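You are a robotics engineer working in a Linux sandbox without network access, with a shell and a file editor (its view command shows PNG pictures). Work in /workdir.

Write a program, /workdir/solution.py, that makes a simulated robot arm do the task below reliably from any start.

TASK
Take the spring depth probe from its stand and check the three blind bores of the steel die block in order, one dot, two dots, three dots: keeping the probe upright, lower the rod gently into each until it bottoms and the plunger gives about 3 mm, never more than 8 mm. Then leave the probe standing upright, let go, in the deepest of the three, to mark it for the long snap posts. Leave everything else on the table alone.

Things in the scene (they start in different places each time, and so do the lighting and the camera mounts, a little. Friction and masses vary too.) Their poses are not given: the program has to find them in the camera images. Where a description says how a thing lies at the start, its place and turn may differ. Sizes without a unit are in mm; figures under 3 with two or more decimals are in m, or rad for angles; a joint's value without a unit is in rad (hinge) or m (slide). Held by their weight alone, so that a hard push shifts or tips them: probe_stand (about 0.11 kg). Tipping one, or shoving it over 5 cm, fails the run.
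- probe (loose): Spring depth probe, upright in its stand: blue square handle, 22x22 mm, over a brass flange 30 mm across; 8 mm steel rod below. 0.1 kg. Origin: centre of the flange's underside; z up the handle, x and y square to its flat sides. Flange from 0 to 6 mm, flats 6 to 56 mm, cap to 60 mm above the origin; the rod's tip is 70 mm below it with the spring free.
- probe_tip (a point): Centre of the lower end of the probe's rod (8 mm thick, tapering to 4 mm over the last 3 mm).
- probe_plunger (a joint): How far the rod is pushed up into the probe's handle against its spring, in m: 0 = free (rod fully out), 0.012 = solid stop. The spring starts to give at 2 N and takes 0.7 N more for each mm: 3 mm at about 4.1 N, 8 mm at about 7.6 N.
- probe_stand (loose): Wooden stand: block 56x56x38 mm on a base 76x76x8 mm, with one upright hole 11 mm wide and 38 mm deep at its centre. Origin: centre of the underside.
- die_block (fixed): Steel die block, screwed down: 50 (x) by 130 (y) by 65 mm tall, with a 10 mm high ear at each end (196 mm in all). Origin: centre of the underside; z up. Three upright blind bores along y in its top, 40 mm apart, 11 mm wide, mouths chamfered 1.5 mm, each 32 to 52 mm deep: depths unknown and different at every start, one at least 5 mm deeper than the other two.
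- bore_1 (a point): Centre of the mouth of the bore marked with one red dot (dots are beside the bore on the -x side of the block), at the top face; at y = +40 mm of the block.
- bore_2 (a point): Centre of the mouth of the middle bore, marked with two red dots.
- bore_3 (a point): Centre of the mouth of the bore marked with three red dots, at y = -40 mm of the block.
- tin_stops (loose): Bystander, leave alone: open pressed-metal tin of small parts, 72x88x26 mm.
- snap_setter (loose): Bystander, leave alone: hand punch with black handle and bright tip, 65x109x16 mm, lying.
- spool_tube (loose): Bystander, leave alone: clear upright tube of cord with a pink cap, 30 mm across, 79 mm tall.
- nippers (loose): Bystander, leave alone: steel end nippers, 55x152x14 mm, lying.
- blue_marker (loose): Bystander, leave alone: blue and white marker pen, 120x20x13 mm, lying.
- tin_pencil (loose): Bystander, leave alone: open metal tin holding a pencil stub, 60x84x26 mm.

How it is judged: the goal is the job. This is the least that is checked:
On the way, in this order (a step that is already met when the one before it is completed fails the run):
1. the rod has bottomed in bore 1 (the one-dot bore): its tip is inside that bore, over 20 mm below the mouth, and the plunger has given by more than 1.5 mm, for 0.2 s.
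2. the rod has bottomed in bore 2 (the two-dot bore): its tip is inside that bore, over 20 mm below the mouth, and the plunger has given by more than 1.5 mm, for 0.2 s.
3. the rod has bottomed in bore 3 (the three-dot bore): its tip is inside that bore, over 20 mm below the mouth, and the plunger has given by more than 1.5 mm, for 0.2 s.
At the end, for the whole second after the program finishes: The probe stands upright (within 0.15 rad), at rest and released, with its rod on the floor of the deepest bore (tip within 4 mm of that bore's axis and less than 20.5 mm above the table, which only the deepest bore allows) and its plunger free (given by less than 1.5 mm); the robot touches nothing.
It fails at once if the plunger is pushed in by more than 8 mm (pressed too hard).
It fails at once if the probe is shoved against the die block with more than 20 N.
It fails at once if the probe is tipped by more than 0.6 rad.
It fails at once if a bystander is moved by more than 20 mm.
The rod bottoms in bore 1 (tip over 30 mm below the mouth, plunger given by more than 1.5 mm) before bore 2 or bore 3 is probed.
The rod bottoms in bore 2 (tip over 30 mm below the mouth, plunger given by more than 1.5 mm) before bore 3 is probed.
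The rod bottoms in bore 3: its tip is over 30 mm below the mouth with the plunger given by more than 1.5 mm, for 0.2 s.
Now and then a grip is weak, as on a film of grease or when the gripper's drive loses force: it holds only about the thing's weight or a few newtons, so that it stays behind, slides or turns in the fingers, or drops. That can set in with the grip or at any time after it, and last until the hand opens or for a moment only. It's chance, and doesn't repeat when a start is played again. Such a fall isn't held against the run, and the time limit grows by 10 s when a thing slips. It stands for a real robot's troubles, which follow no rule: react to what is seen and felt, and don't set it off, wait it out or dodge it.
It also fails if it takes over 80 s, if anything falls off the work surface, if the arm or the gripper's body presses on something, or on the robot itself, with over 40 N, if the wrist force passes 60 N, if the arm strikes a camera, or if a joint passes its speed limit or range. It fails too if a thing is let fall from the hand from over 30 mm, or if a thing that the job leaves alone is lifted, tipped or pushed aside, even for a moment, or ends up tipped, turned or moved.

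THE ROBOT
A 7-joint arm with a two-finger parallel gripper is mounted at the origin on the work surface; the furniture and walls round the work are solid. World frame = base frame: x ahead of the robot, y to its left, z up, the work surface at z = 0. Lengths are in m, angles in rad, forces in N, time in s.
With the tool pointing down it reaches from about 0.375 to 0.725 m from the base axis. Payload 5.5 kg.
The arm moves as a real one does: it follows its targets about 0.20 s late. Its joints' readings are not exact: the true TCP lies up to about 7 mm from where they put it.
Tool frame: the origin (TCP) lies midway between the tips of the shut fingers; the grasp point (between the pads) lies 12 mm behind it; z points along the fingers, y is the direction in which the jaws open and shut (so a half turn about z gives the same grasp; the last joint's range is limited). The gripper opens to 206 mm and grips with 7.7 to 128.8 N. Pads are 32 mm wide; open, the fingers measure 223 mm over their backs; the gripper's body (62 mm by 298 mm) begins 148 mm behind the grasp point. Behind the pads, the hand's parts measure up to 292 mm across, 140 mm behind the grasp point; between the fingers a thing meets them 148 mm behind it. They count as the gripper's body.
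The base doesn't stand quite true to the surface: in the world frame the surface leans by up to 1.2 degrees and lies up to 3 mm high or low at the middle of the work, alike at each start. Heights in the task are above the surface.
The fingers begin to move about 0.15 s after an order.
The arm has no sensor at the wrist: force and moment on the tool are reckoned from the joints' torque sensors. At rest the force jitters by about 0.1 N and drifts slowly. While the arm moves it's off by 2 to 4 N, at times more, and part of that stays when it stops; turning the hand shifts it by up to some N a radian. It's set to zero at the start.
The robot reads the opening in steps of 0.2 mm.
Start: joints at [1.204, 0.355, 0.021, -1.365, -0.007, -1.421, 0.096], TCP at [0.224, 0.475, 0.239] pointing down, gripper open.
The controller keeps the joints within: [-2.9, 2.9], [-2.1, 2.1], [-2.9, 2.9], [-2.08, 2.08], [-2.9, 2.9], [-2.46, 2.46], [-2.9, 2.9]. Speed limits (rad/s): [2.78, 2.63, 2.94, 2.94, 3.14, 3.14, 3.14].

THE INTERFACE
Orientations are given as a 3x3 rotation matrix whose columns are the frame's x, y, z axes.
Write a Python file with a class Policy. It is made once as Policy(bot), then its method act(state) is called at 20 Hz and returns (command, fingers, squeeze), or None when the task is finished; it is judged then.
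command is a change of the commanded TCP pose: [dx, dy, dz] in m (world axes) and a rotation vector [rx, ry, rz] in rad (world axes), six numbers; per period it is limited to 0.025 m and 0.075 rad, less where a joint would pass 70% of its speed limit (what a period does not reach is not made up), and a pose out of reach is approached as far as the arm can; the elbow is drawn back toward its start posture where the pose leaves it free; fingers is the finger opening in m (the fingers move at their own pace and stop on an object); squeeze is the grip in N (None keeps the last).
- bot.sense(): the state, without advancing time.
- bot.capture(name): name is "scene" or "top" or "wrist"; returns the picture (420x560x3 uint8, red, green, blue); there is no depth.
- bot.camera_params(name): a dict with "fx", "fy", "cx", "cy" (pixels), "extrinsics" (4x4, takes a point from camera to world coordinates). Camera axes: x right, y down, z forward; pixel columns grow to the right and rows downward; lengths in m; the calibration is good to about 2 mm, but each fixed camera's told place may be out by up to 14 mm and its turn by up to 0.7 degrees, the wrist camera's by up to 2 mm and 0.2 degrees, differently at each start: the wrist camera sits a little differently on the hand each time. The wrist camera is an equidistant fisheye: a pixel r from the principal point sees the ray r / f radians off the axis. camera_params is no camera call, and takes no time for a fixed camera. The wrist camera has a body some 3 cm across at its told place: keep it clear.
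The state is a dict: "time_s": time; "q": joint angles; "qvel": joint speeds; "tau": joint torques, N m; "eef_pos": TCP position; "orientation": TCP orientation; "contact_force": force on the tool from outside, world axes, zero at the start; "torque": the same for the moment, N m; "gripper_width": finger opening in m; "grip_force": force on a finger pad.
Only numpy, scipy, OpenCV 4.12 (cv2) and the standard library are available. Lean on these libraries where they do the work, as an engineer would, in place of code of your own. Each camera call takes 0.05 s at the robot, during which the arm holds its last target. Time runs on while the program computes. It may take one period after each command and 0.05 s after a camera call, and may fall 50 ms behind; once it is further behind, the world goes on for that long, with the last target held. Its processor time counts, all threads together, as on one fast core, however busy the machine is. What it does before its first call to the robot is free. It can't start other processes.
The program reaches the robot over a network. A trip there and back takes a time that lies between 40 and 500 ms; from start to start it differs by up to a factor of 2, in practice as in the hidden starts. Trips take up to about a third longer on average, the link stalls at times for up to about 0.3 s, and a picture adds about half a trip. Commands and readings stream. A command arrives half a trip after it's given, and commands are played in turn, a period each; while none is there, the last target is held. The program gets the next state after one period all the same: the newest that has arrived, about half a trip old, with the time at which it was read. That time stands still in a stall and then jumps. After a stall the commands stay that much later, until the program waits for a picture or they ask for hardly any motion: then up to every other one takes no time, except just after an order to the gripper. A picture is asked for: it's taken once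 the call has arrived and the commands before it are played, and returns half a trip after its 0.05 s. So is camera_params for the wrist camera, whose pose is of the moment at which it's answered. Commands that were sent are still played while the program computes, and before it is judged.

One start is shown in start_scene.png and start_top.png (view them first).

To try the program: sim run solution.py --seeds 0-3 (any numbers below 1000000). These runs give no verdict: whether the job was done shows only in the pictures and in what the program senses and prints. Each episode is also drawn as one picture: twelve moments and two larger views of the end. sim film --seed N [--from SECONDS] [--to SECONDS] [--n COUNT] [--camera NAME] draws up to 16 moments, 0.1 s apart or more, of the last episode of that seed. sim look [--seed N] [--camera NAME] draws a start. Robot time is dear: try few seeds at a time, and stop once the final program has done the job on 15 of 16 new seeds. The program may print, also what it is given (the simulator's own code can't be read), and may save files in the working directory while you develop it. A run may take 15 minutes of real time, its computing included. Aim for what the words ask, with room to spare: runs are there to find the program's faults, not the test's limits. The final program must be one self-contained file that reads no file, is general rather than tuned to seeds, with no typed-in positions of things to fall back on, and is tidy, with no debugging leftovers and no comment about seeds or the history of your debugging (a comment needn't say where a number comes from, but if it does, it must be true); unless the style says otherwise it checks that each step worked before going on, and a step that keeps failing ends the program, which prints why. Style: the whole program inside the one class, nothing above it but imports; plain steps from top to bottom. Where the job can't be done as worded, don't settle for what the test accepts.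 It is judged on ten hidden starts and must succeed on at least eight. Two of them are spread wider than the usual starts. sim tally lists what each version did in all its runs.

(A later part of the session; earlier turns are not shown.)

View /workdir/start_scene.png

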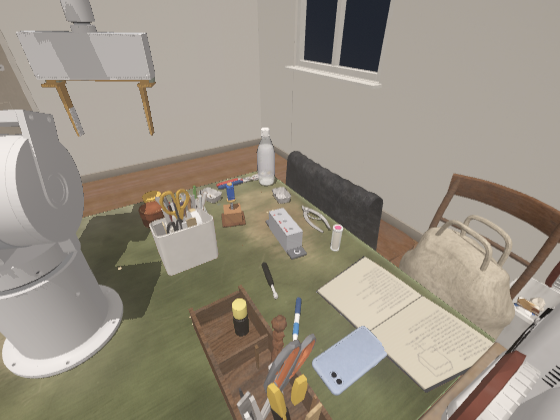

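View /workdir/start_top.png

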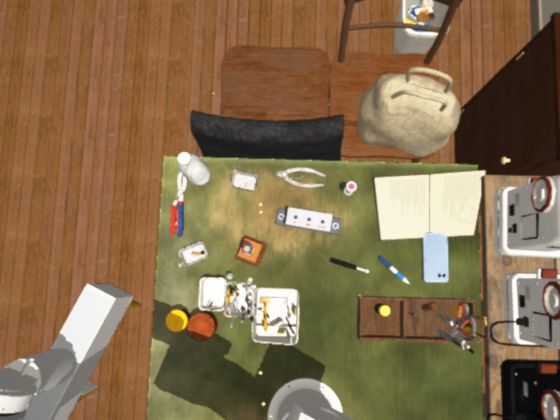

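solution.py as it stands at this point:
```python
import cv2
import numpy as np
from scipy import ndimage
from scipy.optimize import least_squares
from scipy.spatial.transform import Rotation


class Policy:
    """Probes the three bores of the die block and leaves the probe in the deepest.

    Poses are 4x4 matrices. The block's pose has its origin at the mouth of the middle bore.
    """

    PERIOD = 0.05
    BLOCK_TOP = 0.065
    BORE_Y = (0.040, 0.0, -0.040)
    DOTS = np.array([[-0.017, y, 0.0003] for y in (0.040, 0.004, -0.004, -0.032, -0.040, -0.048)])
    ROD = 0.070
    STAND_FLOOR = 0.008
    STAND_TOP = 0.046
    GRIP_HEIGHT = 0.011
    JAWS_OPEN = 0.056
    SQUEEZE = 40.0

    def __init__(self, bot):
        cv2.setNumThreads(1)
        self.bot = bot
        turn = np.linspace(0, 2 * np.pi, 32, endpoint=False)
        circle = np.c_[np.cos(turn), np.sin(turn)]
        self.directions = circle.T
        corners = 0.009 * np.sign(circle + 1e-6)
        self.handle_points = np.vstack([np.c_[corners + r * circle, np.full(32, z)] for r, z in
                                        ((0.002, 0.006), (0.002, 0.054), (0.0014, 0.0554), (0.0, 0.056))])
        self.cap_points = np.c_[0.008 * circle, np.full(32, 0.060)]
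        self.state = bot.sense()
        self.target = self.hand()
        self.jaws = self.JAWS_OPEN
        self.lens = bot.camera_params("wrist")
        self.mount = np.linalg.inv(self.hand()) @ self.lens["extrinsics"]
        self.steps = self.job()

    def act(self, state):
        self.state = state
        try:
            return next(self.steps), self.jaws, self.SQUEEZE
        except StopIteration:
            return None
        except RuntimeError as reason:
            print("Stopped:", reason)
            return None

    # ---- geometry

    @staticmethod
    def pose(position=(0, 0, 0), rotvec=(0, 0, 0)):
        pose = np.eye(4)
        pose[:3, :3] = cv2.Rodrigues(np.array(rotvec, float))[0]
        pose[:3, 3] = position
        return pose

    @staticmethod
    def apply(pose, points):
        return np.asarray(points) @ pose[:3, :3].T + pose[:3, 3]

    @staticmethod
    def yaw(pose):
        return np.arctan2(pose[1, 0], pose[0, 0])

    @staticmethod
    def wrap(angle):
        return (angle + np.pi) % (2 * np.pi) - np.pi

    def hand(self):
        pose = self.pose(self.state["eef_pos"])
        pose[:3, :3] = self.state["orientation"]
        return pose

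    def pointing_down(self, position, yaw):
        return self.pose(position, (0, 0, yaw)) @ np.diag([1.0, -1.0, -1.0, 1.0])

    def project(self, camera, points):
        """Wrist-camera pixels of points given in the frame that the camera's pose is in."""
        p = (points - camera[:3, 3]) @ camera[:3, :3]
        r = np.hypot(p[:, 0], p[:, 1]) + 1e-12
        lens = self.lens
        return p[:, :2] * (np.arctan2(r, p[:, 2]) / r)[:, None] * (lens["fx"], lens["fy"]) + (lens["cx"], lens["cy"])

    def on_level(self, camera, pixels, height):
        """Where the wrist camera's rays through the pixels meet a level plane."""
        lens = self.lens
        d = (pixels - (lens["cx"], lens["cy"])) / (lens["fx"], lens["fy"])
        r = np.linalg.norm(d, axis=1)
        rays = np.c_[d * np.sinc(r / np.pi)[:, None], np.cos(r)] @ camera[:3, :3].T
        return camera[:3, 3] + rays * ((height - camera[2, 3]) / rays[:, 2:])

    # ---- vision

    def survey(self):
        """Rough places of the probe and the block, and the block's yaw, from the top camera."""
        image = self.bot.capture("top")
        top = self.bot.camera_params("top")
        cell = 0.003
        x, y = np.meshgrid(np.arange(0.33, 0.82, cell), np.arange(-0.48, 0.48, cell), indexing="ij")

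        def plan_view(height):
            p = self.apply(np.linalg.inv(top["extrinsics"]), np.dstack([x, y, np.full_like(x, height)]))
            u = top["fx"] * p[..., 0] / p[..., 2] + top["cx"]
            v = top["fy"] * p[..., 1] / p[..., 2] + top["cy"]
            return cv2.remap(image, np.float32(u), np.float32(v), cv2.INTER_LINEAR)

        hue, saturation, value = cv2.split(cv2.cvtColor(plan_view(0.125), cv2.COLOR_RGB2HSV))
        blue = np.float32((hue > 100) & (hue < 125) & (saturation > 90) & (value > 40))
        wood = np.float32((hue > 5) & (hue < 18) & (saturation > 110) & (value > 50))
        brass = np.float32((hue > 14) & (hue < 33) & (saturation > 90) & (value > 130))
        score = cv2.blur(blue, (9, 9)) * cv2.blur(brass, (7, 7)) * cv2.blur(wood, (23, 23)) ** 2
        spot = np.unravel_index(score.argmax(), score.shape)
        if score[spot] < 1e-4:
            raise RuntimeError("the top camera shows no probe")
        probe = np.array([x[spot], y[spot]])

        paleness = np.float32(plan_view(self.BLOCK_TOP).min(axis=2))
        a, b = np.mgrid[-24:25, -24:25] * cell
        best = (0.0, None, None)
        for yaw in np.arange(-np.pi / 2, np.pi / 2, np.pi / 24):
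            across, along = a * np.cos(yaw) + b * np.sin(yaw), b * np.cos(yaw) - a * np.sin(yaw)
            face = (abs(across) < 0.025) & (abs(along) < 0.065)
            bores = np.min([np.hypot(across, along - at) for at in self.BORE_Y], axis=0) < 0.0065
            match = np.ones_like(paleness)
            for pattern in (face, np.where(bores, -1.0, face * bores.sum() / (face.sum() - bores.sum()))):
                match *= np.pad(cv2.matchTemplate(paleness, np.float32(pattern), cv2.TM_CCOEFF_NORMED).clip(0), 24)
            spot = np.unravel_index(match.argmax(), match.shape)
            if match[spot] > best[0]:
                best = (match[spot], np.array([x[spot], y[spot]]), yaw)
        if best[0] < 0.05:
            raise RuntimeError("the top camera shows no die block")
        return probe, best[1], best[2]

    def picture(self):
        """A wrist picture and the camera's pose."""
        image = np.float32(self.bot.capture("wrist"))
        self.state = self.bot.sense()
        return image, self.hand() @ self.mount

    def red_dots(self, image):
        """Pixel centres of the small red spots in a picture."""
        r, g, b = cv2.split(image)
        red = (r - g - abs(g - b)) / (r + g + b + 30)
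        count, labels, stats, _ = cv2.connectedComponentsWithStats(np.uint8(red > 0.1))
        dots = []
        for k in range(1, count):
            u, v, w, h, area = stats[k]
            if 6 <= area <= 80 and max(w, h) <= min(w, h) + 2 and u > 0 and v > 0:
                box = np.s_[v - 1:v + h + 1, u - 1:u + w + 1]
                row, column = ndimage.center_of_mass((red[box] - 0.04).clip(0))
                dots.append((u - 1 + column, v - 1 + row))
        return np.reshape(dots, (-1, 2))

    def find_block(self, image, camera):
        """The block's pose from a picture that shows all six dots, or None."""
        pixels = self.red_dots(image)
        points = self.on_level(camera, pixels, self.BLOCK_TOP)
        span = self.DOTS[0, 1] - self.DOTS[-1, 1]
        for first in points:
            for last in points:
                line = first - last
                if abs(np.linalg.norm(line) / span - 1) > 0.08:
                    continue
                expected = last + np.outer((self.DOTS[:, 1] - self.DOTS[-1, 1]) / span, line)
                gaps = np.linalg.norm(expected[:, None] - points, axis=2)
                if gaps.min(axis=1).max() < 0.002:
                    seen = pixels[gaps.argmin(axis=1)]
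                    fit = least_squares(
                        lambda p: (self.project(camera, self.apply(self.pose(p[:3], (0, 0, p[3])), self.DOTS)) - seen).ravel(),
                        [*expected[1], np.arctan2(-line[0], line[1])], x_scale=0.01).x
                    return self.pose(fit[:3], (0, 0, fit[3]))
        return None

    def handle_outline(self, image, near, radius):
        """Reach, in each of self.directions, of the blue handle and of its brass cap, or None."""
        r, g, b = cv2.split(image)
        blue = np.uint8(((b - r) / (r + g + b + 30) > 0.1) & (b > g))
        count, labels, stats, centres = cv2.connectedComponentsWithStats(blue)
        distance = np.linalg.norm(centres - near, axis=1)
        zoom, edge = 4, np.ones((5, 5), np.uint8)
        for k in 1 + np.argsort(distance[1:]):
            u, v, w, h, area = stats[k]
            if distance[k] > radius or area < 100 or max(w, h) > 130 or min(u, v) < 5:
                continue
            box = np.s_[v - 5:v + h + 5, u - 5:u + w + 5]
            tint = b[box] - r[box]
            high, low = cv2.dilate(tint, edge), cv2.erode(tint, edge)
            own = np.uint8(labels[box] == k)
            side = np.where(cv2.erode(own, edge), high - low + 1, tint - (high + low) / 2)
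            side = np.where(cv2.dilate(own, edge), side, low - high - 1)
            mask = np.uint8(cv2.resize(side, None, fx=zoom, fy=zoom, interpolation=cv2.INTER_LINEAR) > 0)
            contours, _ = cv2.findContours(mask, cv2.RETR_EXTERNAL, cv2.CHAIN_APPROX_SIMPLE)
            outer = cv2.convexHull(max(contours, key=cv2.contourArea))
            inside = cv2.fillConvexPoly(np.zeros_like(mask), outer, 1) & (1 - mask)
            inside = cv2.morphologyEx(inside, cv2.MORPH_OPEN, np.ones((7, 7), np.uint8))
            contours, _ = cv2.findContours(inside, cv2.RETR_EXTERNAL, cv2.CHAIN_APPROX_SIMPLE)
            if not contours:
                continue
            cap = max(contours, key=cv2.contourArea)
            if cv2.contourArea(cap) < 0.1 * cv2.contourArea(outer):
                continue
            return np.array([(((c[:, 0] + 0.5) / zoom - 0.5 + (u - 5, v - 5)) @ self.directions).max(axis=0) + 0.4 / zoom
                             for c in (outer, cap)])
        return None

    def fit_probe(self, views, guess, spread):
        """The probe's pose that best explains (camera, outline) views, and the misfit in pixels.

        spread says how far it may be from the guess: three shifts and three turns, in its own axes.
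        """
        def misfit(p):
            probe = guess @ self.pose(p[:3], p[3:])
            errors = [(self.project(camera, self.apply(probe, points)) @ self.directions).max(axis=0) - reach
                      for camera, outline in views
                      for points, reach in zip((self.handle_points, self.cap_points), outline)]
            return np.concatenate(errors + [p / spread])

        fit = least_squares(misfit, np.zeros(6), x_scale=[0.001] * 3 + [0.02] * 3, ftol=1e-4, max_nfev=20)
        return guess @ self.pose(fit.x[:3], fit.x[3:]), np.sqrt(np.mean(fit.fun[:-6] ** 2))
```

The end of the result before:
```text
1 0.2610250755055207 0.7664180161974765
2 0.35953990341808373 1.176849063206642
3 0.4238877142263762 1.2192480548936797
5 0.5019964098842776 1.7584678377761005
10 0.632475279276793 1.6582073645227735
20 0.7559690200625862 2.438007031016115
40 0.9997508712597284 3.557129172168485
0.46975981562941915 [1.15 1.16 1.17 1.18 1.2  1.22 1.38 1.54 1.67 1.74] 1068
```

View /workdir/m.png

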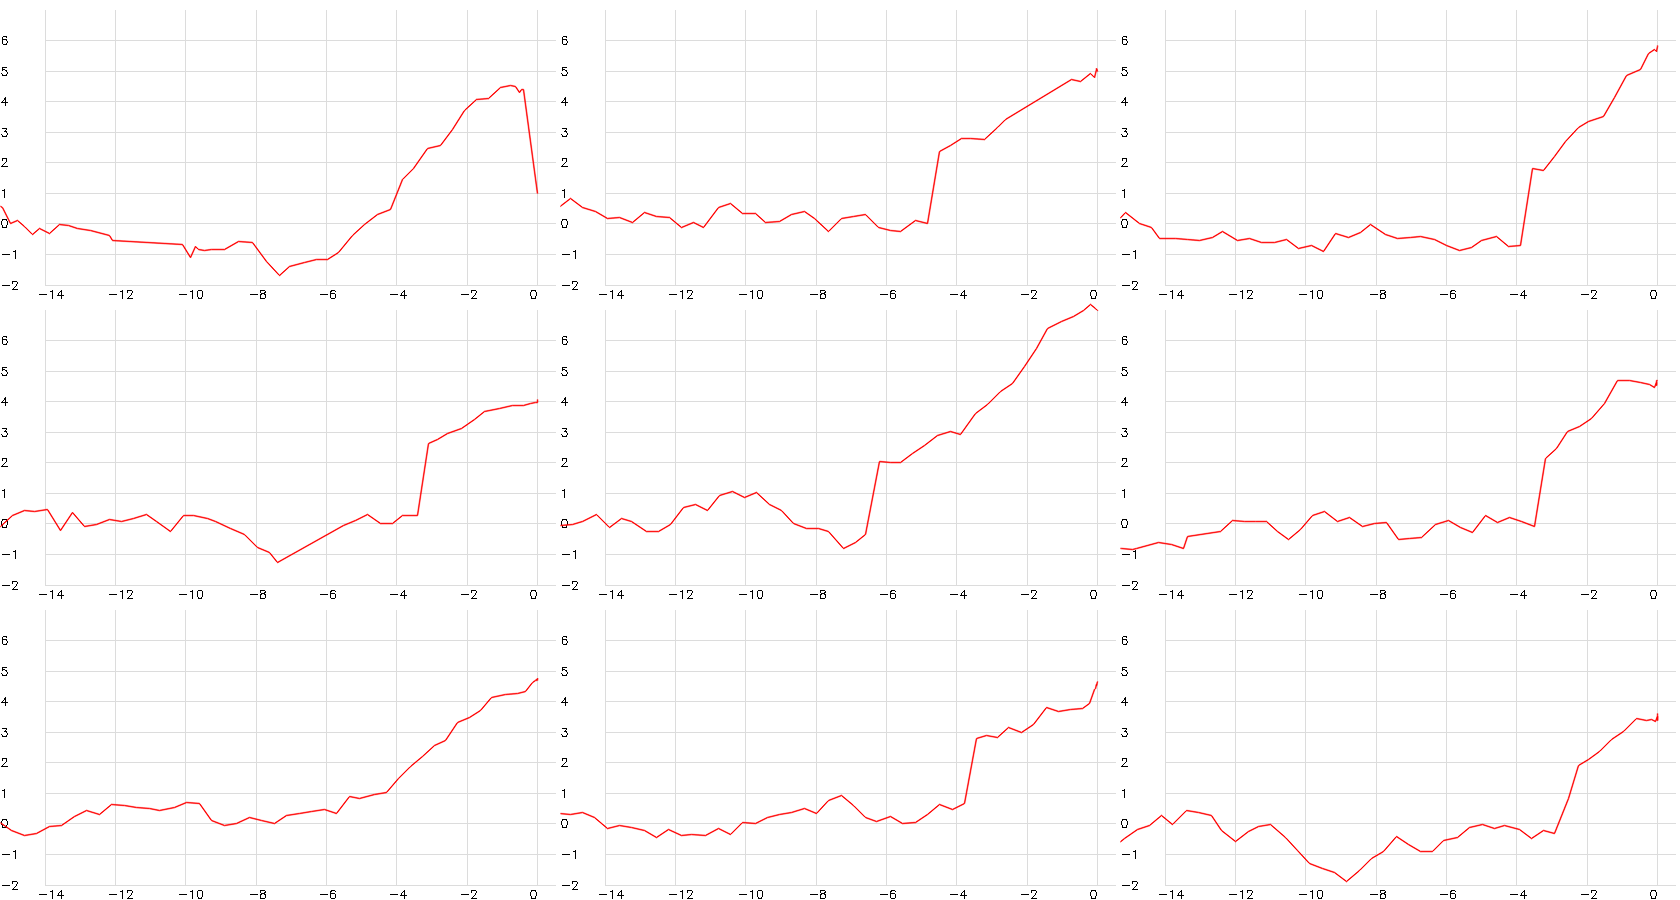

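```bash
cd /workdir; cat > solution.py <<'E'
import cv2
import numpy as np
from scipy import ndimage
from scipy.optimize import least_squares
from scipy.spatial.transform import Rotation


class Policy:
    """Probes the three bores of the die block and leaves the probe standing in the deepest.

    The steps are generators that yield one motion command per period; job() lists them in order.
    Poses are 4x4 matrices. Places are kept in the block's frame, whose origin is the mouth of the
    middle bore; the red dots tie that frame to the arm's readings anew in each picture near them.
    """

    PERIOD = 0.05
    TRIES = 4

    BLOCK_HEIGHT = 0.065
    MOUTHS = np.array([[0, 0.040, 0], [0, 0, 0], [0, -0.040, 0]])
    DOTS = np.array([[-0.017, y, 0.0003] for y in (0.040, 0.004, -0.004, -0.032, -0.040, -0.048)])
    SHALLOWEST, DEEPEST = 0.032, 0.052
    STAND_FLOOR = 0.008 - BLOCK_HEIGHT

    # The probe's frame here has its origin at the rod's tip, spring free.
    FLANGE_TOP, HANDLE_MIDDLE, CAP = 0.076, 0.100, 0.130
    HANDLE_WIDTH = 0.022
    PRELOAD, SPRING_RATE = 2.0, 700.0
    GIVE = 0.003

    GRIP_HEIGHT = 0.083     # fingertips above the rod's tip
    JAWS_OPEN = 0.056
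    SQUEEZE = 40.0
    WRIST_TURN = 2.65       # the hand's heading stays within this of the arm's own direction
    CARRY = 0.016           # the rod's tip above the block's top while it is carried
    HOVER = 0.008           # the same, while it is aimed

    def __init__(self, bot):
        cv2.setNumThreads(1)
        self.bot = bot
        self.state = bot.sense()
        self.jaws = self.JAWS_OPEN
        self.target = self.lens = self.mount = self.block = self.heading = None
        self.grip = self.pointing_down((0, 0, self.GRIP_HEIGHT), 0)     # the probe in the hand's frame
        self.first_grip = self.grip

        # The blue handle and its brass cap as they show in pictures.
        angles = np.linspace(0, 2 * np.pi, 32, endpoint=False)
        circle = np.c_[np.cos(angles), np.sin(angles)]
        section = 0.008 * np.sign(circle + 1e-6) + 0.0025 * circle
        self.directions = circle.T
        self.shapes = (np.vstack([np.c_[section, np.full(32, z)] for z in (self.FLANGE_TOP, 0.126)]),
                       np.c_[0.0081 * circle, np.full(32, self.CAP)])
        self.steps = self.job()

    def act(self, state):
        self.state = state
        try:
            return next(self.steps), self.jaws, self.SQUEEZE
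        except StopIteration:
            return None
        except RuntimeError as reason:
            print("Stopped:", reason)
            return None

    # ---------------------------------------------------------------- the job

    def job(self):
        probe_place, block_place, block_yaw = yield from self.survey()
        view = yield from self.find_block(block_place, block_yaw)

        # The top camera is out by about as much at the probe as at the block.
        place = self.apply(np.linalg.inv(self.block), [*(probe_place + self.block[:2, 3] - block_place), 0])
        floor = yield from self.pick_up(np.array([*place[:2], self.STAND_FLOOR]), view, 0.003)

        floors = []
        for number, mouth in enumerate(self.MOUTHS, 1):
            yield from self.lift_out(floor)
            floor = yield from self.probe_bore(mouth)
            floors.append(floor)
            print(f"Bore {number} is {-1000 * floor[2]:.1f} mm deep.")

        deepest = int(np.argmin([floor[2] for floor in floors]))
        if floors[deepest] is not floor:
            yield from self.lift_out(floor)
            floor = yield from self.probe_bore(self.MOUTHS[deepest], -floors[deepest][2])
        yield from self.leave_standing(floor)
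        print(f"The probe stands in bore {deepest + 1}.")

    def survey(self):
        """Rough places of the probe and the block, and the block's yaw, from the top camera."""
        image, camera = self.bot.capture("top"), self.bot.camera_params("top")
        yield from self.wait(0.4)
        self.lens = self.bot.camera_params("wrist")
        self.state = self.bot.sense()
        self.target = self.hand()
        self.mount = np.linalg.inv(self.target) @ self.lens["extrinsics"]
        return self.spot_probe(image, camera), *self.spot_block(image, camera)

    def find_block(self, place, yaw):
        """Measures the block from above, with the hand turned so that its camera is on the dots' side."""
        for _ in range(self.TRIES):
            self.heading = self.heading_for(place, yaw)
            yield from self.move(self.block_viewpoint(place, 0.26))
            yield from self.move(self.block_viewpoint(place, 0.18))
            image = yield from self.picture()
            self.block = self.fit_block(image)
            if self.block is None:
                continue
            place, yaw = self.block[:2, 3], self.yaw(self.block)
            if abs(self.wrap(self.heading_for(place, yaw) - self.heading)) < 0.8:
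                return image, self.camera()
        raise RuntimeError("the wrist camera doesn't find the block's six dots")

    def pick_up(self, floor, side_view, doubt):
        """Grips the probe that stands in a hole and sets it upright. Returns the place of the hole's floor.

        floor is where the tip is expected, to within doubt in height; side_view is a picture from elsewhere.
        """
        for _ in range(self.TRIES):
            above = self.apply(self.block, [*floor[:2], floor[2] + self.CAP + 0.035 + doubt])
            yield from self.move(self.pointing_down(above, self.heading))
            probe, views = yield from self.find_probe(floor, side_view, doubt)
            yield from self.move(self.pose((0, 0, 0.062)) @ self.grasp_for(probe))
            image = yield from self.picture()
            views = self.probe_views([(image, self.camera())], probe[:3, 3]) + views
            guess = self.pose((*probe[:2, 3], floor[2]), (0, 0, self.yaw(probe)))
            probe, _ = self.fit_probe(views, guess, (0.02, 0.02, doubt, 0.1, 0.1, 0.5))

            yield from self.move(self.grasp_for(probe), speed=0.07)
            yield from self.settle()
            yield from self.close_hand()
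            self.grip = self.pointing_down((0, self.grip[1, 3], self.GRIP_HEIGHT), 0)
            image = yield from self.picture()
            if self.see_grip(image, (0.002, 0.002, 0.0003, 0.004, 0.03, 0.02)):
                self.first_grip = self.grip
                held = self.held()
                floor = np.array([*self.apply(held, (0, 0, 0.019))[:2], held[2, 3]])
                yield from self.move(self.hand_for(floor, self.yaw(self.target)), spin=0.2)
                return floor
            yield from self.open_and_rise(probe[2, 3])
        raise RuntimeError("the probe can't be gripped")

    def find_probe(self, floor, side_view, doubt):
        """The pose of the standing probe below the hand, and the views that it rests on."""
        for _ in range(self.TRIES):
            image = yield from self.picture()
            views = self.probe_views([(image, self.camera())], floor)
            if not views:
                continue
            fits = [self.fit_probe(views, self.pose(floor, (0, 0, yaw)), (0.05, 0.05, doubt, 0.05, 0.05, 1))
                    for yaw in (-0.5, 0, 0.5)]
            probe, misfit = min(fits, key=lambda fit: fit[1])
            if misfit < 1 and probe[2, 2] > np.cos(0.3):
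                return probe, views + self.probe_views([side_view], probe[:3, 3])
        raise RuntimeError("the probe isn't standing where it should be")

    def lift_out(self, floor):
        """Draws the probe out of its hole; if it slips, puts it back and grips it anew."""
        for _ in range(self.TRIES):
            heading = self.yaw(self.target)
            yield from self.move(self.hand_for((*floor[:2], self.CARRY), heading), speed=0.045)
            image = yield from self.picture()
            holding = self.see_grip(image)
            if holding and not self.slipped():
                return
            print("The probe slipped on the way up.")
            if holding and self.held()[2, 3] > floor[2] + 0.005:
                yield from self.lower(floor[:2], -floor[2] - 0.006, heading)
            floor = yield from self.grip_anew(floor, 0.001)
        raise RuntimeError("the probe keeps slipping when it is lifted")

    def probe_bore(self, mouth, depth=SHALLOWEST):
        """Bottoms the rod in a bore that is at least so deep. Returns the place of the bore's floor."""
        for _ in range(self.TRIES):
            if self.held()[2, 3] > -0.005:
                yield from self.aim(mouth)
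            bottom = None
            if self.holding():
                bottom = yield from self.lower(mouth[:2], depth - 0.006, self.heading)
            image = yield from self.picture()
            before = self.grip
            if not self.see_grip(image):
                print("The probe has left the hand.")
                floor = np.array([*mouth[:2], -(self.SHALLOWEST + self.DEEPEST) / 2])
                doubt = 0.01
            elif self.held()[2, 3] > -self.SHALLOWEST + 0.006:
                print("The rod caught before the bottom.")
                yield from self.move(self.hand_for((*self.held()[:2, 3], self.CARRY), self.heading), speed=0.04)
                continue
            elif self.slipped() or bottom is None:
                print("The probe slipped in the bore.")
                floor = np.array([*mouth[:2], self.held()[2, 3] + self.GIVE / 2])
                doubt = 0.002
                yield from self.move(self.pose((0, 0, self.GIVE)) @ self.target)
            else:
                return np.array([*mouth[:2], bottom + self.first_grip[2, 3] - before[2, 3]])
            floor = yield from self.grip_anew(floor, doubt)
            yield from self.move(self.hand_for(floor + (0, 0, 0.015), self.heading), speed=0.03)
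            image = yield from self.picture()
            self.see_grip(image)
        raise RuntimeError("the rod doesn't reach the bottom of the bore")

    def aim(self, mouth):
        """Carries the rod's tip to just over a mouth, judged from pictures that show both the probe and the dots."""
        for _ in range(self.TRIES):
            if np.linalg.norm(self.held()[:2, 3] - mouth[:2]) > 0.01:
                yield from self.move(self.hand_for(mouth + (0, 0, self.CARRY), self.heading), speed=0.15)
            yield from self.move(self.hand_for(mouth + (0, 0, self.HOVER), self.heading), speed=0.02)
            image = yield from self.picture()
            if not self.see_grip(image):
                return
            if self.dots_seen and np.linalg.norm(self.held()[:2, 3] - mouth[:2]) < 0.0025:
                return
        raise RuntimeError("the rod can't be aimed at the bore")

    def lower(self, axis, free_depth, heading):
        """Lowers the upright rod until its spring gives by GIVE. Returns the tip's height at the touch, or None.

        The command never leads the last reading by more than the plunger can safely take up.
        """
        height = self.held(self.target)[2, 3]
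        yield from self.move(self.hand_for((*axis, height), heading))
        heights, forces, times = [], [], []
        yielded = np.zeros(2)
        lowest = -self.DEEPEST - self.GIVE - 0.015
        while height > lowest:
            now = self.held()[2, 3]
            if self.state["time_s"] not in times[-1:]:
                times.append(self.state["time_s"])
                heights.append(now)
                forces.append(self.state["contact_force"] @ self.block[:3, :3])
                touch = self.spring_touch(np.array(heights), np.array(forces)[:, 2])
                if touch is not None:
                    height = touch[0] - self.GIVE
                    yield from self.move(self.hand_for((*(axis + yielded), height), heading))
                    yield from self.settle()
                    yield from self.wait(0.25)
                    if self.state["contact_force"][2] - touch[1] > 2.9:
                        return touch[0]
                    continue

            # Give way to a push from the bore's wall.
            side = (np.mean(forces[-3:], axis=0) - np.median(forces[:20], axis=0))[:2]
            push = np.linalg.norm(side)
            if push > 2 and now < 0.003:
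                yielded = np.clip(yielded + side / push * min(push - 2, 3) * 3e-5, -0.0025, 0.0025)

            speed, lead = (0.012, 0.006) if height > -free_depth else (0.006, 0.004)
            height -= np.clip(0.4 * (lead - (now - height)), 0, speed * self.PERIOD)
            yield self.step_to(self.hand_for((*(axis + yielded), height), heading))
        return None

    def spring_touch(self, heights, forces):
        """(height, force) just before the tip met something, if the newest reading shows that it has."""
        if len(forces) > 3 and forces[-1] - forces[-3] > 0.75 * self.PRELOAD:
            return heights[-2], forces[-3]
        earlier = (heights > heights[-1] + 0.003) & (heights < heights[-1] + 0.010)
        if earlier.any():
            free = np.median(forces[earlier])
            if forces[-1] - free > 2.6:
                return heights[-1] + (forces[-1] - free - self.PRELOAD) / self.SPRING_RATE, free
        return None

    def grip_anew(self, floor, doubt):
        """Lets go of the probe, which stands in a hole, and picks it up again."""
        yield from self.open_and_rise(floor[2] + doubt)
        image = yield from self.picture()
        return (yield from self.pick_up(floor, (image, self.camera()), doubt))

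    def leave_standing(self, floor):
        """Frees the spring, lets go, and checks that the probe stands on the bore's floor."""
        yield from self.move(self.pose((0, 0, self.GIVE)) @ self.target)
        yield from self.settle()
        yield from self.open_and_rise(floor[2])
        probe, _ = yield from self.find_probe(floor, None, 0.002)
        if probe[2, 2] < np.cos(0.15) or np.linalg.norm(probe[:3, 3] - floor) > 0.006:
            raise RuntimeError("the probe doesn't stand on the floor of the bore")

    # ---------------------------------------------------------------- the hand

    def close_hand(self):
        self.jaws = 0.0
        for _ in range(int(2.5 / self.PERIOD)):
            yield np.zeros(6)
            if self.state["grip_force"] > 0.8 * self.SQUEEZE:
                return

    def open_and_rise(self, tip_height):
        self.jaws = self.JAWS_OPEN
        for _ in range(int(2.5 / self.PERIOD)):
            yield np.zeros(6)
            if self.state["gripper_width"] > self.JAWS_OPEN - 0.004:
                break
        else:
            raise RuntimeError("the hand doesn't open")
        rise = self.block[2, 3] + tip_height + self.CAP + 0.025 - self.target[2, 3]
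        yield from self.move(self.pose((0, 0, max(rise, 0))) @ self.target, speed=0.08)

    def holding(self):
        return abs(self.state["gripper_width"] - self.HANDLE_WIDTH) < 0.002

    def see_grip(self, image, spread=(0.0004, 0.001, 0.02, 0.003, 0.1, 0.02)):
        """Measures how the probe sits between the fingers; False if they don't hold it."""
        outline = self.handle_outline(image, self.mount, self.apply(self.grip, (0, 0, self.HANDLE_MIDDLE)))
        if outline is None or not self.holding():
            return False
        grip, misfit = self.fit_probe([(self.mount, outline)], self.grip, spread)
        if misfit > 1:
            return False
        self.grip = grip
        return True

    def slipped(self):
        moved = np.linalg.inv(self.first_grip) @ self.grip
        return abs(moved[2, 3]) > 0.0015 or abs(moved[0, 2]) > 0.03 or self.state["grip_force"] < self.SQUEEZE / 2

    def grasp_for(self, probe):
        """The hand's pose for gripping a standing probe: tilted with it in the plane of the pads, and
        centred on the rod in the hole, so that the closing fingers stand it up without forcing it."""
        probe = self.block @ probe
        arm = np.arctan2(probe[1, 3], probe[0, 3])
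        headings = self.yaw(probe) + np.arange(4) * np.pi / 2
        headings = headings[abs(self.wrap(headings - arm)) < self.WRIST_TURN]
        heading = headings[np.argmin(abs(self.wrap(headings - arm) - self.wrap(self.heading - arm)))]
        upright = self.pose(self.apply(probe, (0, 0, 0.019)), (0, 0, heading))
        lean = probe[:3, 2] @ upright[:3, 0]
        return (upright @ self.pose(rotvec=(0, lean, 0))
                @ self.pointing_down((0, self.grip[1, 3], self.GRIP_HEIGHT - 0.019), 0))

    def heading_for(self, place, block_yaw):
        """The heading nearest to the block's dotted side that the wrist allows."""
        arm = np.arctan2(place[1], place[0])
        turn = self.wrap(block_yaw + np.pi - arm - 0.4) + 0.4
        return arm + np.clip(turn, 0.2 - self.WRIST_TURN, self.WRIST_TURN - 0.1)

    def block_viewpoint(self, place, height):
        return self.pointing_down((*place, height), self.heading) @ self.pose((-0.04, 0, 0))

    def hand_for(self, tip, heading):
        """The hand's pose that puts the held probe upright with its tip at a place."""
        return self.block @ self.pose(tip, (0, 0, heading - self.yaw(self.block))) @ np.linalg.inv(self.grip)

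    def held(self, hand=None):
        """The pose of the held probe."""
        return np.linalg.inv(self.block) @ (self.hand() if hand is None else hand) @ self.grip

    # ---------------------------------------------------------------- the arm

    def hand(self):
        pose = self.pose(self.state["eef_pos"])
        pose[:3, :3] = self.state["orientation"]
        return pose

    def step_to(self, pose):
        shift = pose[:3, 3] - self.target[:3, 3]
        turn = Rotation.from_matrix(pose[:3, :3] @ self.target[:3, :3].T).as_rotvec()
        self.target = pose
        return np.r_[shift, turn]

    def move(self, goal, speed=0.25, spin=0.85):
        """A straight move with a smooth start and stop; the hand turns the way that its last joint allows."""
        start = self.target
        arms = [np.arctan2(pose[1, 3], pose[0, 3]) for pose in (start, goal)]
        turn = self.wrap(self.yaw(goal) - arms[1]) - self.wrap(self.yaw(start) - arms[0]) + arms[1] - arms[0]
        turned = self.pose(rotvec=(0, 0, turn)) @ start
        tilt = Rotation.from_matrix(turned[:3, :3].T @ goal[:3, :3]).as_rotvec()
        shift = goal[:3, 3] - start[:3, 3]
        distance = np.linalg.norm(shift)
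        duration = max(distance / speed, 2.8 * np.sqrt(distance), np.hypot(turn, np.linalg.norm(tilt)) / spin)
        for u in np.linspace(0, 1, int(duration / self.PERIOD) + 2)[1:]:
            share = u * u * (3 - 2 * u)
            pose = self.pose(rotvec=(0, 0, turn * share)) @ start @ self.pose(rotvec=tilt * share)
            pose[:3, 3] = start[:3, 3] + shift * share
            yield self.step_to(pose)

    def wait(self, seconds):
        for _ in range(round(seconds / self.PERIOD)):
            yield np.zeros(6)

    def settle(self):
        """Waits until the arm has come to rest at its target."""
        for _ in range(int(1.5 / self.PERIOD)):
            miss = self.state["eef_pos"] - self.target[:3, 3]
            if abs(miss[2]) < 0.0006 and np.linalg.norm(miss) < 0.0015 and abs(self.state["qvel"]).max() < 0.012:
                return
            yield np.zeros(6)
        if np.linalg.norm(miss) > 0.008:
            raise RuntimeError("the arm doesn't reach its target")

    # ---------------------------------------------------------------- the top camera

    def plan_view(self, image, camera, height):
        """The top picture redrawn on a 3 mm grid over the arm's reach at a height, and the grid's places."""
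        x, y = np.mgrid[0.33:0.82:0.003, -0.48:0.48:0.003]
        p = self.apply(np.linalg.inv(camera["extrinsics"]), np.dstack([x, y, np.full_like(x, height)]))
        u = camera["fx"] * p[..., 0] / p[..., 2] + camera["cx"]
        v = camera["fy"] * p[..., 1] / p[..., 2] + camera["cy"]
        return cv2.remap(image, np.float32(u), np.float32(v), cv2.INTER_LINEAR), np.c_[x.ravel(), y.ravel()]

    def spot_probe(self, image, camera):
        """The place where blue and brass lie together amid wood."""
        plan, places = self.plan_view(image, camera, 0.125)
        hue, saturation, value = cv2.split(cv2.cvtColor(plan, cv2.COLOR_RGB2HSV))
        blue = np.float32((hue > 100) & (hue < 125) & (saturation > 90) & (value > 40))
        wood = np.float32((hue > 5) & (hue < 18) & (saturation > 110) & (value > 50))
        brass = np.float32((hue > 14) & (hue < 33) & (saturation > 90) & (value > 100))
        score = cv2.blur(blue, (9, 9)) * cv2.blur(brass, (7, 7)) * cv2.blur(wood, (23, 23)) ** 2
        if score.max() < 1e-4:
            raise RuntimeError("the top camera shows no probe")
        return places[score.argmax()]

    def spot_block(self, image, camera):
        """The place and yaw (but for a half turn) that best match a pale oblong with three dark holes."""
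        plan, places = self.plan_view(image, camera, self.BLOCK_HEIGHT)
        paleness = np.float32(plan.min(axis=2))
        x, y = np.mgrid[-24:25, -24:25] * 0.003
        found = []
        for yaw in np.arange(-np.pi / 2, np.pi / 2, np.pi / 24):
            across, along = x * np.cos(yaw) + y * np.sin(yaw), y * np.cos(yaw) - x * np.sin(yaw)
            face = (abs(across) < 0.025) & (abs(along) < 0.065)
            bores = np.min([np.hypot(across, along - at) for at in self.MOUTHS[:, 1]], axis=0) < 0.0065
            holes = face * bores.sum() / face.sum() - bores
            score = np.prod([cv2.matchTemplate(paleness, np.float32(pattern), cv2.TM_CCOEFF_NORMED).clip(0)
                             for pattern in (face, holes)], axis=0)
            found.append((score.max(), places[np.pad(score, 24).argmax()], yaw))
        score, place, yaw = max(found, key=lambda match: match[0])
        if score < 0.03:
            raise RuntimeError("the top camera shows no die block")
        return place, yaw

    # ---------------------------------------------------------------- the wrist camera

    def picture(self):
        """A wrist picture, taken at rest. Dots that show close by correct the block's place."""
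        yield from self.settle()
        image = np.float32(self.bot.capture("wrist"))
        self.state = self.bot.sense()
        self.dots_seen = False
        if self.block is not None and np.linalg.norm(self.state["eef_pos"][:2] - self.block[:2, 3]) < 0.07:
            dots = self.apply(self.block, self.DOTS)
            gaps = self.on_level(self.red_dots(image), dots[0, 2])[:, None] - dots[:, :2]
            gaps = gaps[np.linalg.norm(gaps, axis=2) < 0.0038]
            if len(gaps):
                self.block = self.pose((*np.median(gaps, axis=0), 0)) @ self.block
                self.dots_seen = True
        return image

    def camera(self):
        return np.linalg.inv(self.block) @ self.hand() @ self.mount

    def project(self, camera, points):
        """Pixels of points that are given in the same frame as the camera's pose."""
        p = (np.atleast_2d(points) - camera[:3, 3]) @ camera[:3, :3]
        r = np.hypot(p[:, :1], p[:, 1:2]) + 1e-12
        angles = p[:, :2] * np.arctan2(r, p[:, 2:]) / r
        return angles * (self.lens["fx"], self.lens["fy"]) + (self.lens["cx"], self.lens["cy"])

    def on_level(self, pixels, height):
        """World x and y at which the rays through pixels meet a level plane."""
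        camera = self.hand() @ self.mount
        angles = (pixels - (self.lens["cx"], self.lens["cy"])) / (self.lens["fx"], self.lens["fy"])
        r = np.linalg.norm(angles, axis=1, keepdims=True)
        rays = np.hstack([angles * np.sinc(r / np.pi), np.cos(r)]) @ camera[:3, :3].T
        return camera[:2, 3] + rays[:, :2] * (height - camera[2, 3]) / rays[:, 2:]

    def red_dots(self, image):
        """Pixel centres of the small round red spots in a picture."""
        r, g, b = cv2.split(image)
        red = (r - g - abs(g - b)) / (r + g + b + 30)
        stats = cv2.connectedComponentsWithStats(np.uint8(red > 0.1))[2]
        dots = []
        for u, v, w, h, area in stats[1:]:
            if 6 <= area <= 80 and abs(w - h) <= 2 and min(u, v) > 0:
                row, column = ndimage.center_of_mass((red[v - 1:v + h + 1, u - 1:u + w + 1] - 0.04).clip(0))
                dots.append((u - 1 + column, v - 1 + row))
        return np.reshape(dots, (-1, 2))

    def fit_block(self, image):
        """The block's pose in the world from a picture that shows all six dots, or None."""
        pixels = self.red_dots(image)
        points = self.on_level(pixels, self.BLOCK_HEIGHT)
        camera = self.hand() @ self.mount
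        along = self.DOTS[:, 1] - self.DOTS[-1, 1]

        def block(p):
            return self.pose(p[:3], (0, 0, p[3]))

        spans = np.linalg.norm(points[:, None] - points, axis=2)
        for first, last in np.argwhere(abs(spans / along[0] - 1) < 0.08):
            line = (points[first] - points[last]) / along[0]
            gaps = np.linalg.norm(points[last] + np.outer(along, line)[:, None] - points, axis=2)
            if gaps.min(axis=1).max() < 0.002:
                seen = pixels[gaps.argmin(axis=1)]
                guess = [*points[last], self.BLOCK_HEIGHT, np.arctan2(-line[0], line[1])]
                return block(least_squares(
                    lambda p: (self.project(camera, self.apply(block(p), self.DOTS)) - seen).ravel(), guess).x)
        return None

    def probe_views(self, pictures, tip):
        """(camera, outline) for each (image, camera) that shows the probe's handle above about this tip."""
        handle = tip + (0, 0, self.HANDLE_MIDDLE)
        views = [(camera, self.handle_outline(image, camera, handle)) for image, camera in filter(None, pictures)]
        return [view for view in views if view[1] is not None]

    def handle_outline(self, image, camera, place):
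        """How far the blue handle near a place, and its cap, reach in each of self.directions, or None."""
        r, g, b = cv2.split(image)
        blue = np.uint8(((b - r) / (r + g + b + 30) > 0.1) & (b > g))
        patch, zoom = np.ones((5, 5), np.uint8), 4
        _, labels, stats, centres = cv2.connectedComponentsWithStats(cv2.dilate(blue, patch))
        distances = np.linalg.norm(centres - self.project(camera, place), axis=1)
        for k in 1 + np.argsort(distances[1:]):
            u, v, w, h, area = stats[k]
            if distances[k] > 70 or area < 200 or max(w, h) > 130 or min(u, v, blue.shape[1] - u - w) < 3:
                continue

            # The edge lies halfway between the tints on its two sides.
            box = np.s_[v - 3:v + h + 3, u - 3:u + w + 3]
            tint, near = b[box] - r[box], labels[box] == k
            high, low = cv2.dilate(tint, patch), cv2.erode(tint, patch)
            side = np.where(cv2.erode(blue[box], patch), high - low + 1, tint - (high + low) / 2)
            side = np.where(near, side, low - high - 1)
            mask = np.uint8(cv2.resize(side, None, fx=zoom, fy=zoom) > 0)
            count, parts = cv2.connectedComponents(mask)
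            core = cv2.resize(blue[box] & near, None, fx=zoom, fy=zoom, interpolation=cv2.INTER_NEAREST)
            mask &= (np.bincount(parts[core > 0], minlength=count) > 3 * zoom ** 2)[parts]
            if not mask.any():
                continue
            handle = cv2.convexHull(cv2.findNonZero(mask))
            hole = cv2.fillConvexPoly(np.zeros_like(mask), handle, 1) - mask
            hole = cv2.morphologyEx(hole, cv2.MORPH_OPEN, cv2.getStructuringElement(cv2.MORPH_ELLIPSE, (21, 21)))
            cap = max(cv2.findContours(hole, cv2.RETR_EXTERNAL, cv2.CHAIN_APPROX_SIMPLE)[0],
                      key=cv2.contourArea, default=None)
            if cap is not None and cv2.contourArea(cap) > 0.1 * cv2.contourArea(handle):
                return [(((edge[:, 0] + 0.5) / zoom + (u - 3.5, v - 3.5)) @ self.directions).max(axis=0)
                        for edge in (handle, cap)]
        return None

    def fit_probe(self, views, guess, spread):
        """The probe's pose that best explains (camera, outline) views, and the mean misfit in pixels.

        spread says how far it may be from the guess: shifts along and turns about the axes of its handle.
        """
        middle, back = (self.pose((0, 0, sign * self.HANDLE_MIDDLE)) for sign in (1, -1))

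        def probe(p):
            return guess @ middle @ self.pose(p[:3], p[3:]) @ back

        def misfits(p):
            pose = probe(p)
            return np.concatenate([(self.project(camera, self.apply(pose, shape)) @ self.directions).max(axis=0) - reach
                                   for camera, outline in views for shape, reach in zip(self.shapes, outline)])

        def costs(p):
            pixels = misfits(p)
            return np.r_[pixels / (1 + (pixels / 0.4) ** 2) ** 0.25, p / spread]

        fit = least_squares(costs, np.zeros(6), x_scale=[0.001] * 3 + [0.02] * 3, ftol=1e-4, max_nfev=30)
        return probe(fit.x), abs(misfits(fit.x)).mean()

    # ---------------------------------------------------------------- geometry

    @staticmethod
    def pose(position=(0, 0, 0), rotvec=(0, 0, 0)):
        pose = np.eye(4)
        pose[:3, :3] = cv2.Rodrigues(np.array(rotvec, float))[0]
        pose[:3, 3] = position
        return pose

    def pointing_down(self, position, heading):
        return self.pose(position, (0, 0, heading)) @ np.diag([1.0, -1.0, -1.0, 1.0])

    @staticmethod
    def apply(pose, points):
        return np.asarray(points) @ pose[:3, :3].T + pose[:3, 3]

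    @staticmethod
    def yaw(pose):
        return np.arctan2(pose[1, 0], pose[0, 0])

    @staticmethod
    def wrap(angle):
        return (angle + np.pi) % (2 * np.pi) - np.pi
E
cat > dbgtail.py <<'E'

import pickle, builtins
np.set_printoptions(precision=2,suppress=True,linewidth=200)
_B=Policy
WALLS=__WALLS__
class Policy(_B):
    def __init__(s,bot):
        s.log=[];s.shots=[];s.fits=[];s.tag='';s.name='x';s.marks=[];s.nl=0
        super().__init__(bot)
    def P(s,*a): print('%5.1f'%s.state['time_s'],*a)
    def act(s,st):
        s.log.append((st,s.target))
        try: r=super().act(st)
        except Exception:
            import traceback;print(traceback.format_exc());r=None
        if r is None: pickle.dump(dict(log=s.log,shots=s.shots,fits=s.fits,lens=s.lens,mount=s.mount,top=s.top,marks=s.marks),open(f'/workdir/d/r_{s.name}.pk','wb'))
        return r
    def spot_probe(s,im,c):
        s.top=(im,c);r=super().spot_probe(im,c);s.name='%d_%d_%d'%(r[0]*1e3,r[1]*1e3,im.mean()*10);s.P('name',s.name);return r
    def picture(s):
        im=yield from super().picture();s.shots.append((im.astype(np.uint8),s.state,s.block,s.grip));return im
    def fit_block(s,im):
        r=super().fit_block(im);s.P('block',None if r is None else (r[:3,3]*1e3,round(np.degrees(s.yaw(r)))),'head',round(np.degrees(s.heading)));return r
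    def fit_probe(s,v,g,sp):
        r=super().fit_probe(v,g,sp);s.fits.append((len(s.shots)-1,v,g,sp,r));s.mis=r[1]
        if sp[5]==.5 or (sp[5]==1 and sp[2]==.002 and abs(s.yaw(g))<.01): s.P('free',len(v),r[0][:3,3]*1e3,r[0][:2,2]*100,'mis %.2f'%r[1])
        return r
    def see_grip(s,*a):
        r=super().see_grip(*a);s.P('grip',r,s.grip[:3,3]*1e3,s.grip[:2,2]*100,'mis %.2f'%s.mis,'tip',s.held()[:3,3]*1e3,'F %.0f'%s.state['grip_force'],'w %.1f'%(s.state['gripper_width']*1e3),s.dots_seen);return r
    def spring_touch(s,h,f):
        r=super().spring_touch(h,f)
        if r: s.P('  touch %.1f jump %.1f'%(r[0]*1e3,f[-1]-f[-3]));s.base=r[1]
        return r
    def lower(s,axis,fd,hd):
        i=len(s.log);r=yield from super().lower(axis,fd,hd);s.marks.append((i,len(s.log)))
        F=np.array([l[0]['contact_force'] for l in s.log[i:]]);Z=np.array([l[0]['eef_pos'][2] for l in s.log[i:]])
        if r is not None: s.P('  lower give %.1f max %.1f rise %.1f side %.1f'%((r-s.held()[2,3])*1e3,(r-s.held()[2,3]+Z[-1]-Z.min())*1e3,F[-1,2]-s.base,np.linalg.norm(F[:,:2]-np.median(F[:20,:2],0),axis=1).max()),'yield',(s.held(s.target)[:2,3]-axis)*1e3)
        s.nl+=1
        if WALLS and s.nl==1:
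            back=s.target
            for z in (-.028,-.008):
                W=[]
                for d in ((1,0),(-1,0),(0,1),(0,-1)):
                    d=s.pose(rotvec=(0,0,hd-s.yaw(s.block)))[:2,:2]@d;dw=s.block[:2,:2]@d
                    yield from s.move(s.hand_for((*axis,z),hd),speed=.02);yield from s.settle();yield from s.wait(.2)
                    f0=s.state['contact_force'][:2]@dw
                    for k in range(45):
                        yield s.step_to(s.hand_for((*(axis+d*k*.00012),z),hd))
                        if f0-s.state['contact_force'][:2]@dw>2.5:break
                    yield from s.wait(.3);yield from s.picture();W.append((s.held()[:2,3]-axis)@d*1e3);W.append(f0-s.state['contact_force'][:2]@dw)
                W=np.array(W);s.P('walls',z,W,'centre (probe x,y)',(W[0]-W[2])/2,(W[4]-W[6])/2)
            raise RuntimeError('walls')
        return r
E
cat > run.sh <<'E'
#!/bin/bash
cat solution.py > dbg.py; sed "s/__WALLS__/${2:-0}/" dbgtail.py >> dbg.py; sim run dbg.py --seeds $1
E
chmod +x run.sh; ./run.sh 1-2
```

```text
seed 1: ran (71.79 s, 0.12 s of it while the program computed)
  peaks (forces smoothed over 0.04 s; joint_speed as a share of its limit): {'wrist_N': 8.68, 'joint_speed': 0.53}
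  printed:
      0.6 name 579_273_1054
      4.8 block (array([605.65,  39.89,  59.54]), 20) head 152
      7.8 free 3 [ 65.92 215.31 -54.39] [-3.35  4.46] mis 0.77
     10.0 grip True [-2.29 -0.8  83.03] [ 1.23 -0.05] mis 0.43 tip [ 66.24 213.   -54.58] F 33 w 21.9 False
     12.4 grip True [-2.61 -0.59 84.21] [1.27 0.02] mis 0.27 tip [ 65.37 213.8   14.55] F 31 w 21.9 False
     15.0 grip True [-2.97 -0.69 84.84] [1.37 0.07] mis 0.33 tip [ 0.29 39.75  7.55] F 31 w 21.9 True
     21.1   touch -43.2 jump 2.2
     21.7   lower give 2.8 max 2.8 rise 4.4 side 2.5 yield [-0.01 -0.14]
     21.9 grip True [-3.66 -0.72 85.47] [1.85 0.1 ] mis 0.23 tip [ -0.18  39.01 -46.65] F 31 w 21.9 True
    The probe slipped in the bore.
     25.2 free 1 [  2.45  39.89 -44.92] [ 4.48 -0.03] mis 0.97
     26.2 free 3 [  0.54  38.84 -45.79] [6.03 0.68] mis 0.22
     28.3 grip True [ 0.39 -0.71 83.01] [-0.57  0.2 ] mis 0.37 tip [  0.77  39.83 -45.65] F 40 w 21.9 True
     29.8 grip True [-0.51 -0.91 82.96] [0.27 0.27] mis 0.29 tip [  1.64  39.53 -30.87] F 40 w 21.7 True
     33.0   touch -45.4 jump 2.1
     33.6   lower give 2.8 max 2.9 rise 3.4 side 4.3 yield [ 0.17 -1.29]
     33.8 grip True [-0.46 -1.01 82.74] [0.23 0.36] mis 0.28 tip [  0.03  38.62 -48.02] F 40 w 21.7 True
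    Bore 1 is 45.3 mm deep.
     35.7 grip True [-0.52 -1.08 82.91] [0.27 0.43] mis 0.18 tip [-0.11 39.99 15.3 ] F 40 w 21.7 True
     37.3 grip True [-0.57 -1.21 83.17] [0.27 0.49] mis 0.17 tip [-0.67 -0.61  7.97] F 40 w 21.7 True
     39.0   touch -7.0 jump 1.7
     45.7   touch -52.5 jump 1.7
     46.3   lower give 2.8 max 2.8 rise 3.5 side 3.5 yield [ 0.45 -0.24]
     46.5 grip True [-0.62 -1.25 83.07] [0.32 0.55] mis 0.28 tip [  0.61  -0.99 -55.16] F 40 w 21.7 True
    Bore 2 is 52.6 mm deep.
     48.6 grip True [-0.89 -1.34 83.26] [0.55 0.59] mis 0.17 tip [-0.4   0.32 15.32] F 40 w 21.7 True
     50.3 grip True [-0.95 -1.35 83.18] [0.6  0.62] mis 0.17 tip [ -0.64 -40.66   8.32] F 40 w 21.7 True
     55.9   touch -39.9 jump 2.0
     56.5   lower give 2.8 max 2.8 rise 4.3 side 3.8 yield [ 0.42 -0.97]
     56.7 grip True [-0.93 -1.37 83.09] [0.6  0.64] mis 0.15 tip [  0.14 -41.6  -42.62] F 40 w 21.7 True
    Bore 3 is 40.1 mm deep.
     58.6 grip True [-0.97 -1.41 83.07] [0.64 0.67] mis 0.16 tip [ -0.06 -39.54  15.64] F 40 w 21.7 True
     60.3 grip True [-0.98 -1.47 83.44] [0.59 0.69] mis 0.16 tip [0.48 0.13 7.88] F 40 w 21.7 True
     66.3   touch -52.7 jump 2.1
     66.9   lower give 2.8 max 2.8 rise 3.4 side 6.3 yield [ 1.22 -1.36]
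     67.1 grip True [-0.95 -1.47 83.34] [0.57 0.71] mis 0.16 tip [  1.02  -1.72 -55.36] F 40 w 21.7 True
     70.4 free 1 [  0.59  -1.31 -53.04] [ 4.4 -0.1] mis 0.29
    The probe stands in bore 2.
seed 2: stopped at 80.00 s: out of time (80.0 s)
  peaks (forces smoothed over 0.04 s; joint_speed as a share of its limit): {'wrist_N': 8.62, 'joint_speed': 0.58}
  printed:
      0.6 name 498_207_1056
      4.4 block (array([494.3 ,  33.37,  57.79]), -19) head 150
      9.1 free 3 [-59.55 169.17 -52.99] [-4.9   2.38] mis 0.88
     11.9 grip True [-0.33  1.38 83.06] [0.78 0.19] mis 0.58 tip [-59.41 171.35 -52.95] F 40 w 21.9 False
     14.2 grip True [-0.18  1.3  84.59] [0.3  0.27] mis 0.51 tip [-60.79 170.78  14.2 ] F 40 w 21.9 False
    The probe slipped on the way up.
     21.3   touch -54.5 jump 2.3
     21.9   lower give 2.8 max 2.8 rise 4.8 side 1.7 yield [0. 0.]
     28.6 free 3 [-60.29 169.49 -53.04] [0.9  2.75] mis 0.49
     30.9 grip True [-0.1   1.19 83.06] [-0.13  0.06] mis 0.52 tip [-60.57 169.43 -53.24] F 40 w 21.7 False
     33.1 grip True [-0.    1.14 84.51] [-0.54  0.09] mis 0.45 tip [-60.41 169.17  14.4 ] F 40 w 21.7 False
     36.4 grip True [-0.57  1.12 85.1 ] [-0.23  0.09] mis 0.47 tip [ 0.21 41.64  7.49] F 40 w 21.7 True
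     41.5   touch -34.5 jump 2.0
     42.2   lower give 2.8 max 2.8 rise 4.1 side 5.3 yield [ 1.57 -0.42]
     42.4 grip True [-0.39  1.04 85.99] [-0.63  0.13] mis 0.39 tip [  1.16  39.3  -38.23] F 40 w 21.7 True
    The probe slipped in the bore.
     45.4 free 1 [  3.56  39.08 -36.96] [5.58 1.65] mis 0.32
     46.5 free 3 [  2.68  39.11 -37.34] [6.41 1.62] mis 0.33
     48.5 grip True [ 1.66  1.21 83.01] [-1.45 -0.01] mis 0.35 tip [  1.16  39.72 -36.99] F 40 w 21.7 True
     50.0 grip True [ 1.9   1.08 83.62] [-1.8   0.05] mis 0.37 tip [  1.41  39.78 -22.81] F 40 w 21.7 True
     52.8   touch -37.6 jump 1.8
     53.4   lower give 2.8 max 2.9 rise 3.1 side 4.3 yield [0.84 0.08]
     53.5 grip True [ 1.52  1.04 83.84] [-1.52  0.09] mis 0.35 tip [  1.28  39.81 -40.7 ] F 40 w 21.7 True
    Bore 1 is 38.3 mm deep.
     55.4 grip True [ 0.21  0.99 83.9 ] [-0.26  0.07] mis 0.36 tip [ 0.8  39.66 15.67] F 40 w 21.7 True
     57.2 grip True [-0.03  1.01 84.04] [-0.12  0.07] mis 0.35 tip [ 0.66 -1.23  8.2 ] F 40 w 21.7 True
     58.9   touch -6.4 jump 0.9
     67.0   touch -52.8 jump 2.2
     67.6   lower give 2.8 max 2.8 rise 4.1 side 6.9 yield [ 2.14 -0.39]
     67.8 grip True [ 0.29  0.97 84.38] [-0.52  0.09] mis 0.33 tip [  1.63  -0.78 -55.95] F 40 w 21.7 True
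    Bore 2 is 53.8 mm deep.
     70.0 grip True [-0.5   0.99 84.58] [0.23 0.09] mis 0.36 tip [ 0.42  0.45 15.59] F 40 w 21.7 True
    The probe slipped on the way up.
     72.3   touch -5.0 jump 1.2
     74.2   lower give 3.6 max 3.6 rise 3.2 side 5.0 yield [0. 0.]
     79.8 free 3 [  1.48  -1.38 -51.63] [-2.78  2.46] mis 0.42
seed 1 drawn, picture: /workdir/pics/film_8_1.png
seed 2 drawn, picture: /workdir/pics/film_8_2.png
2 run
```

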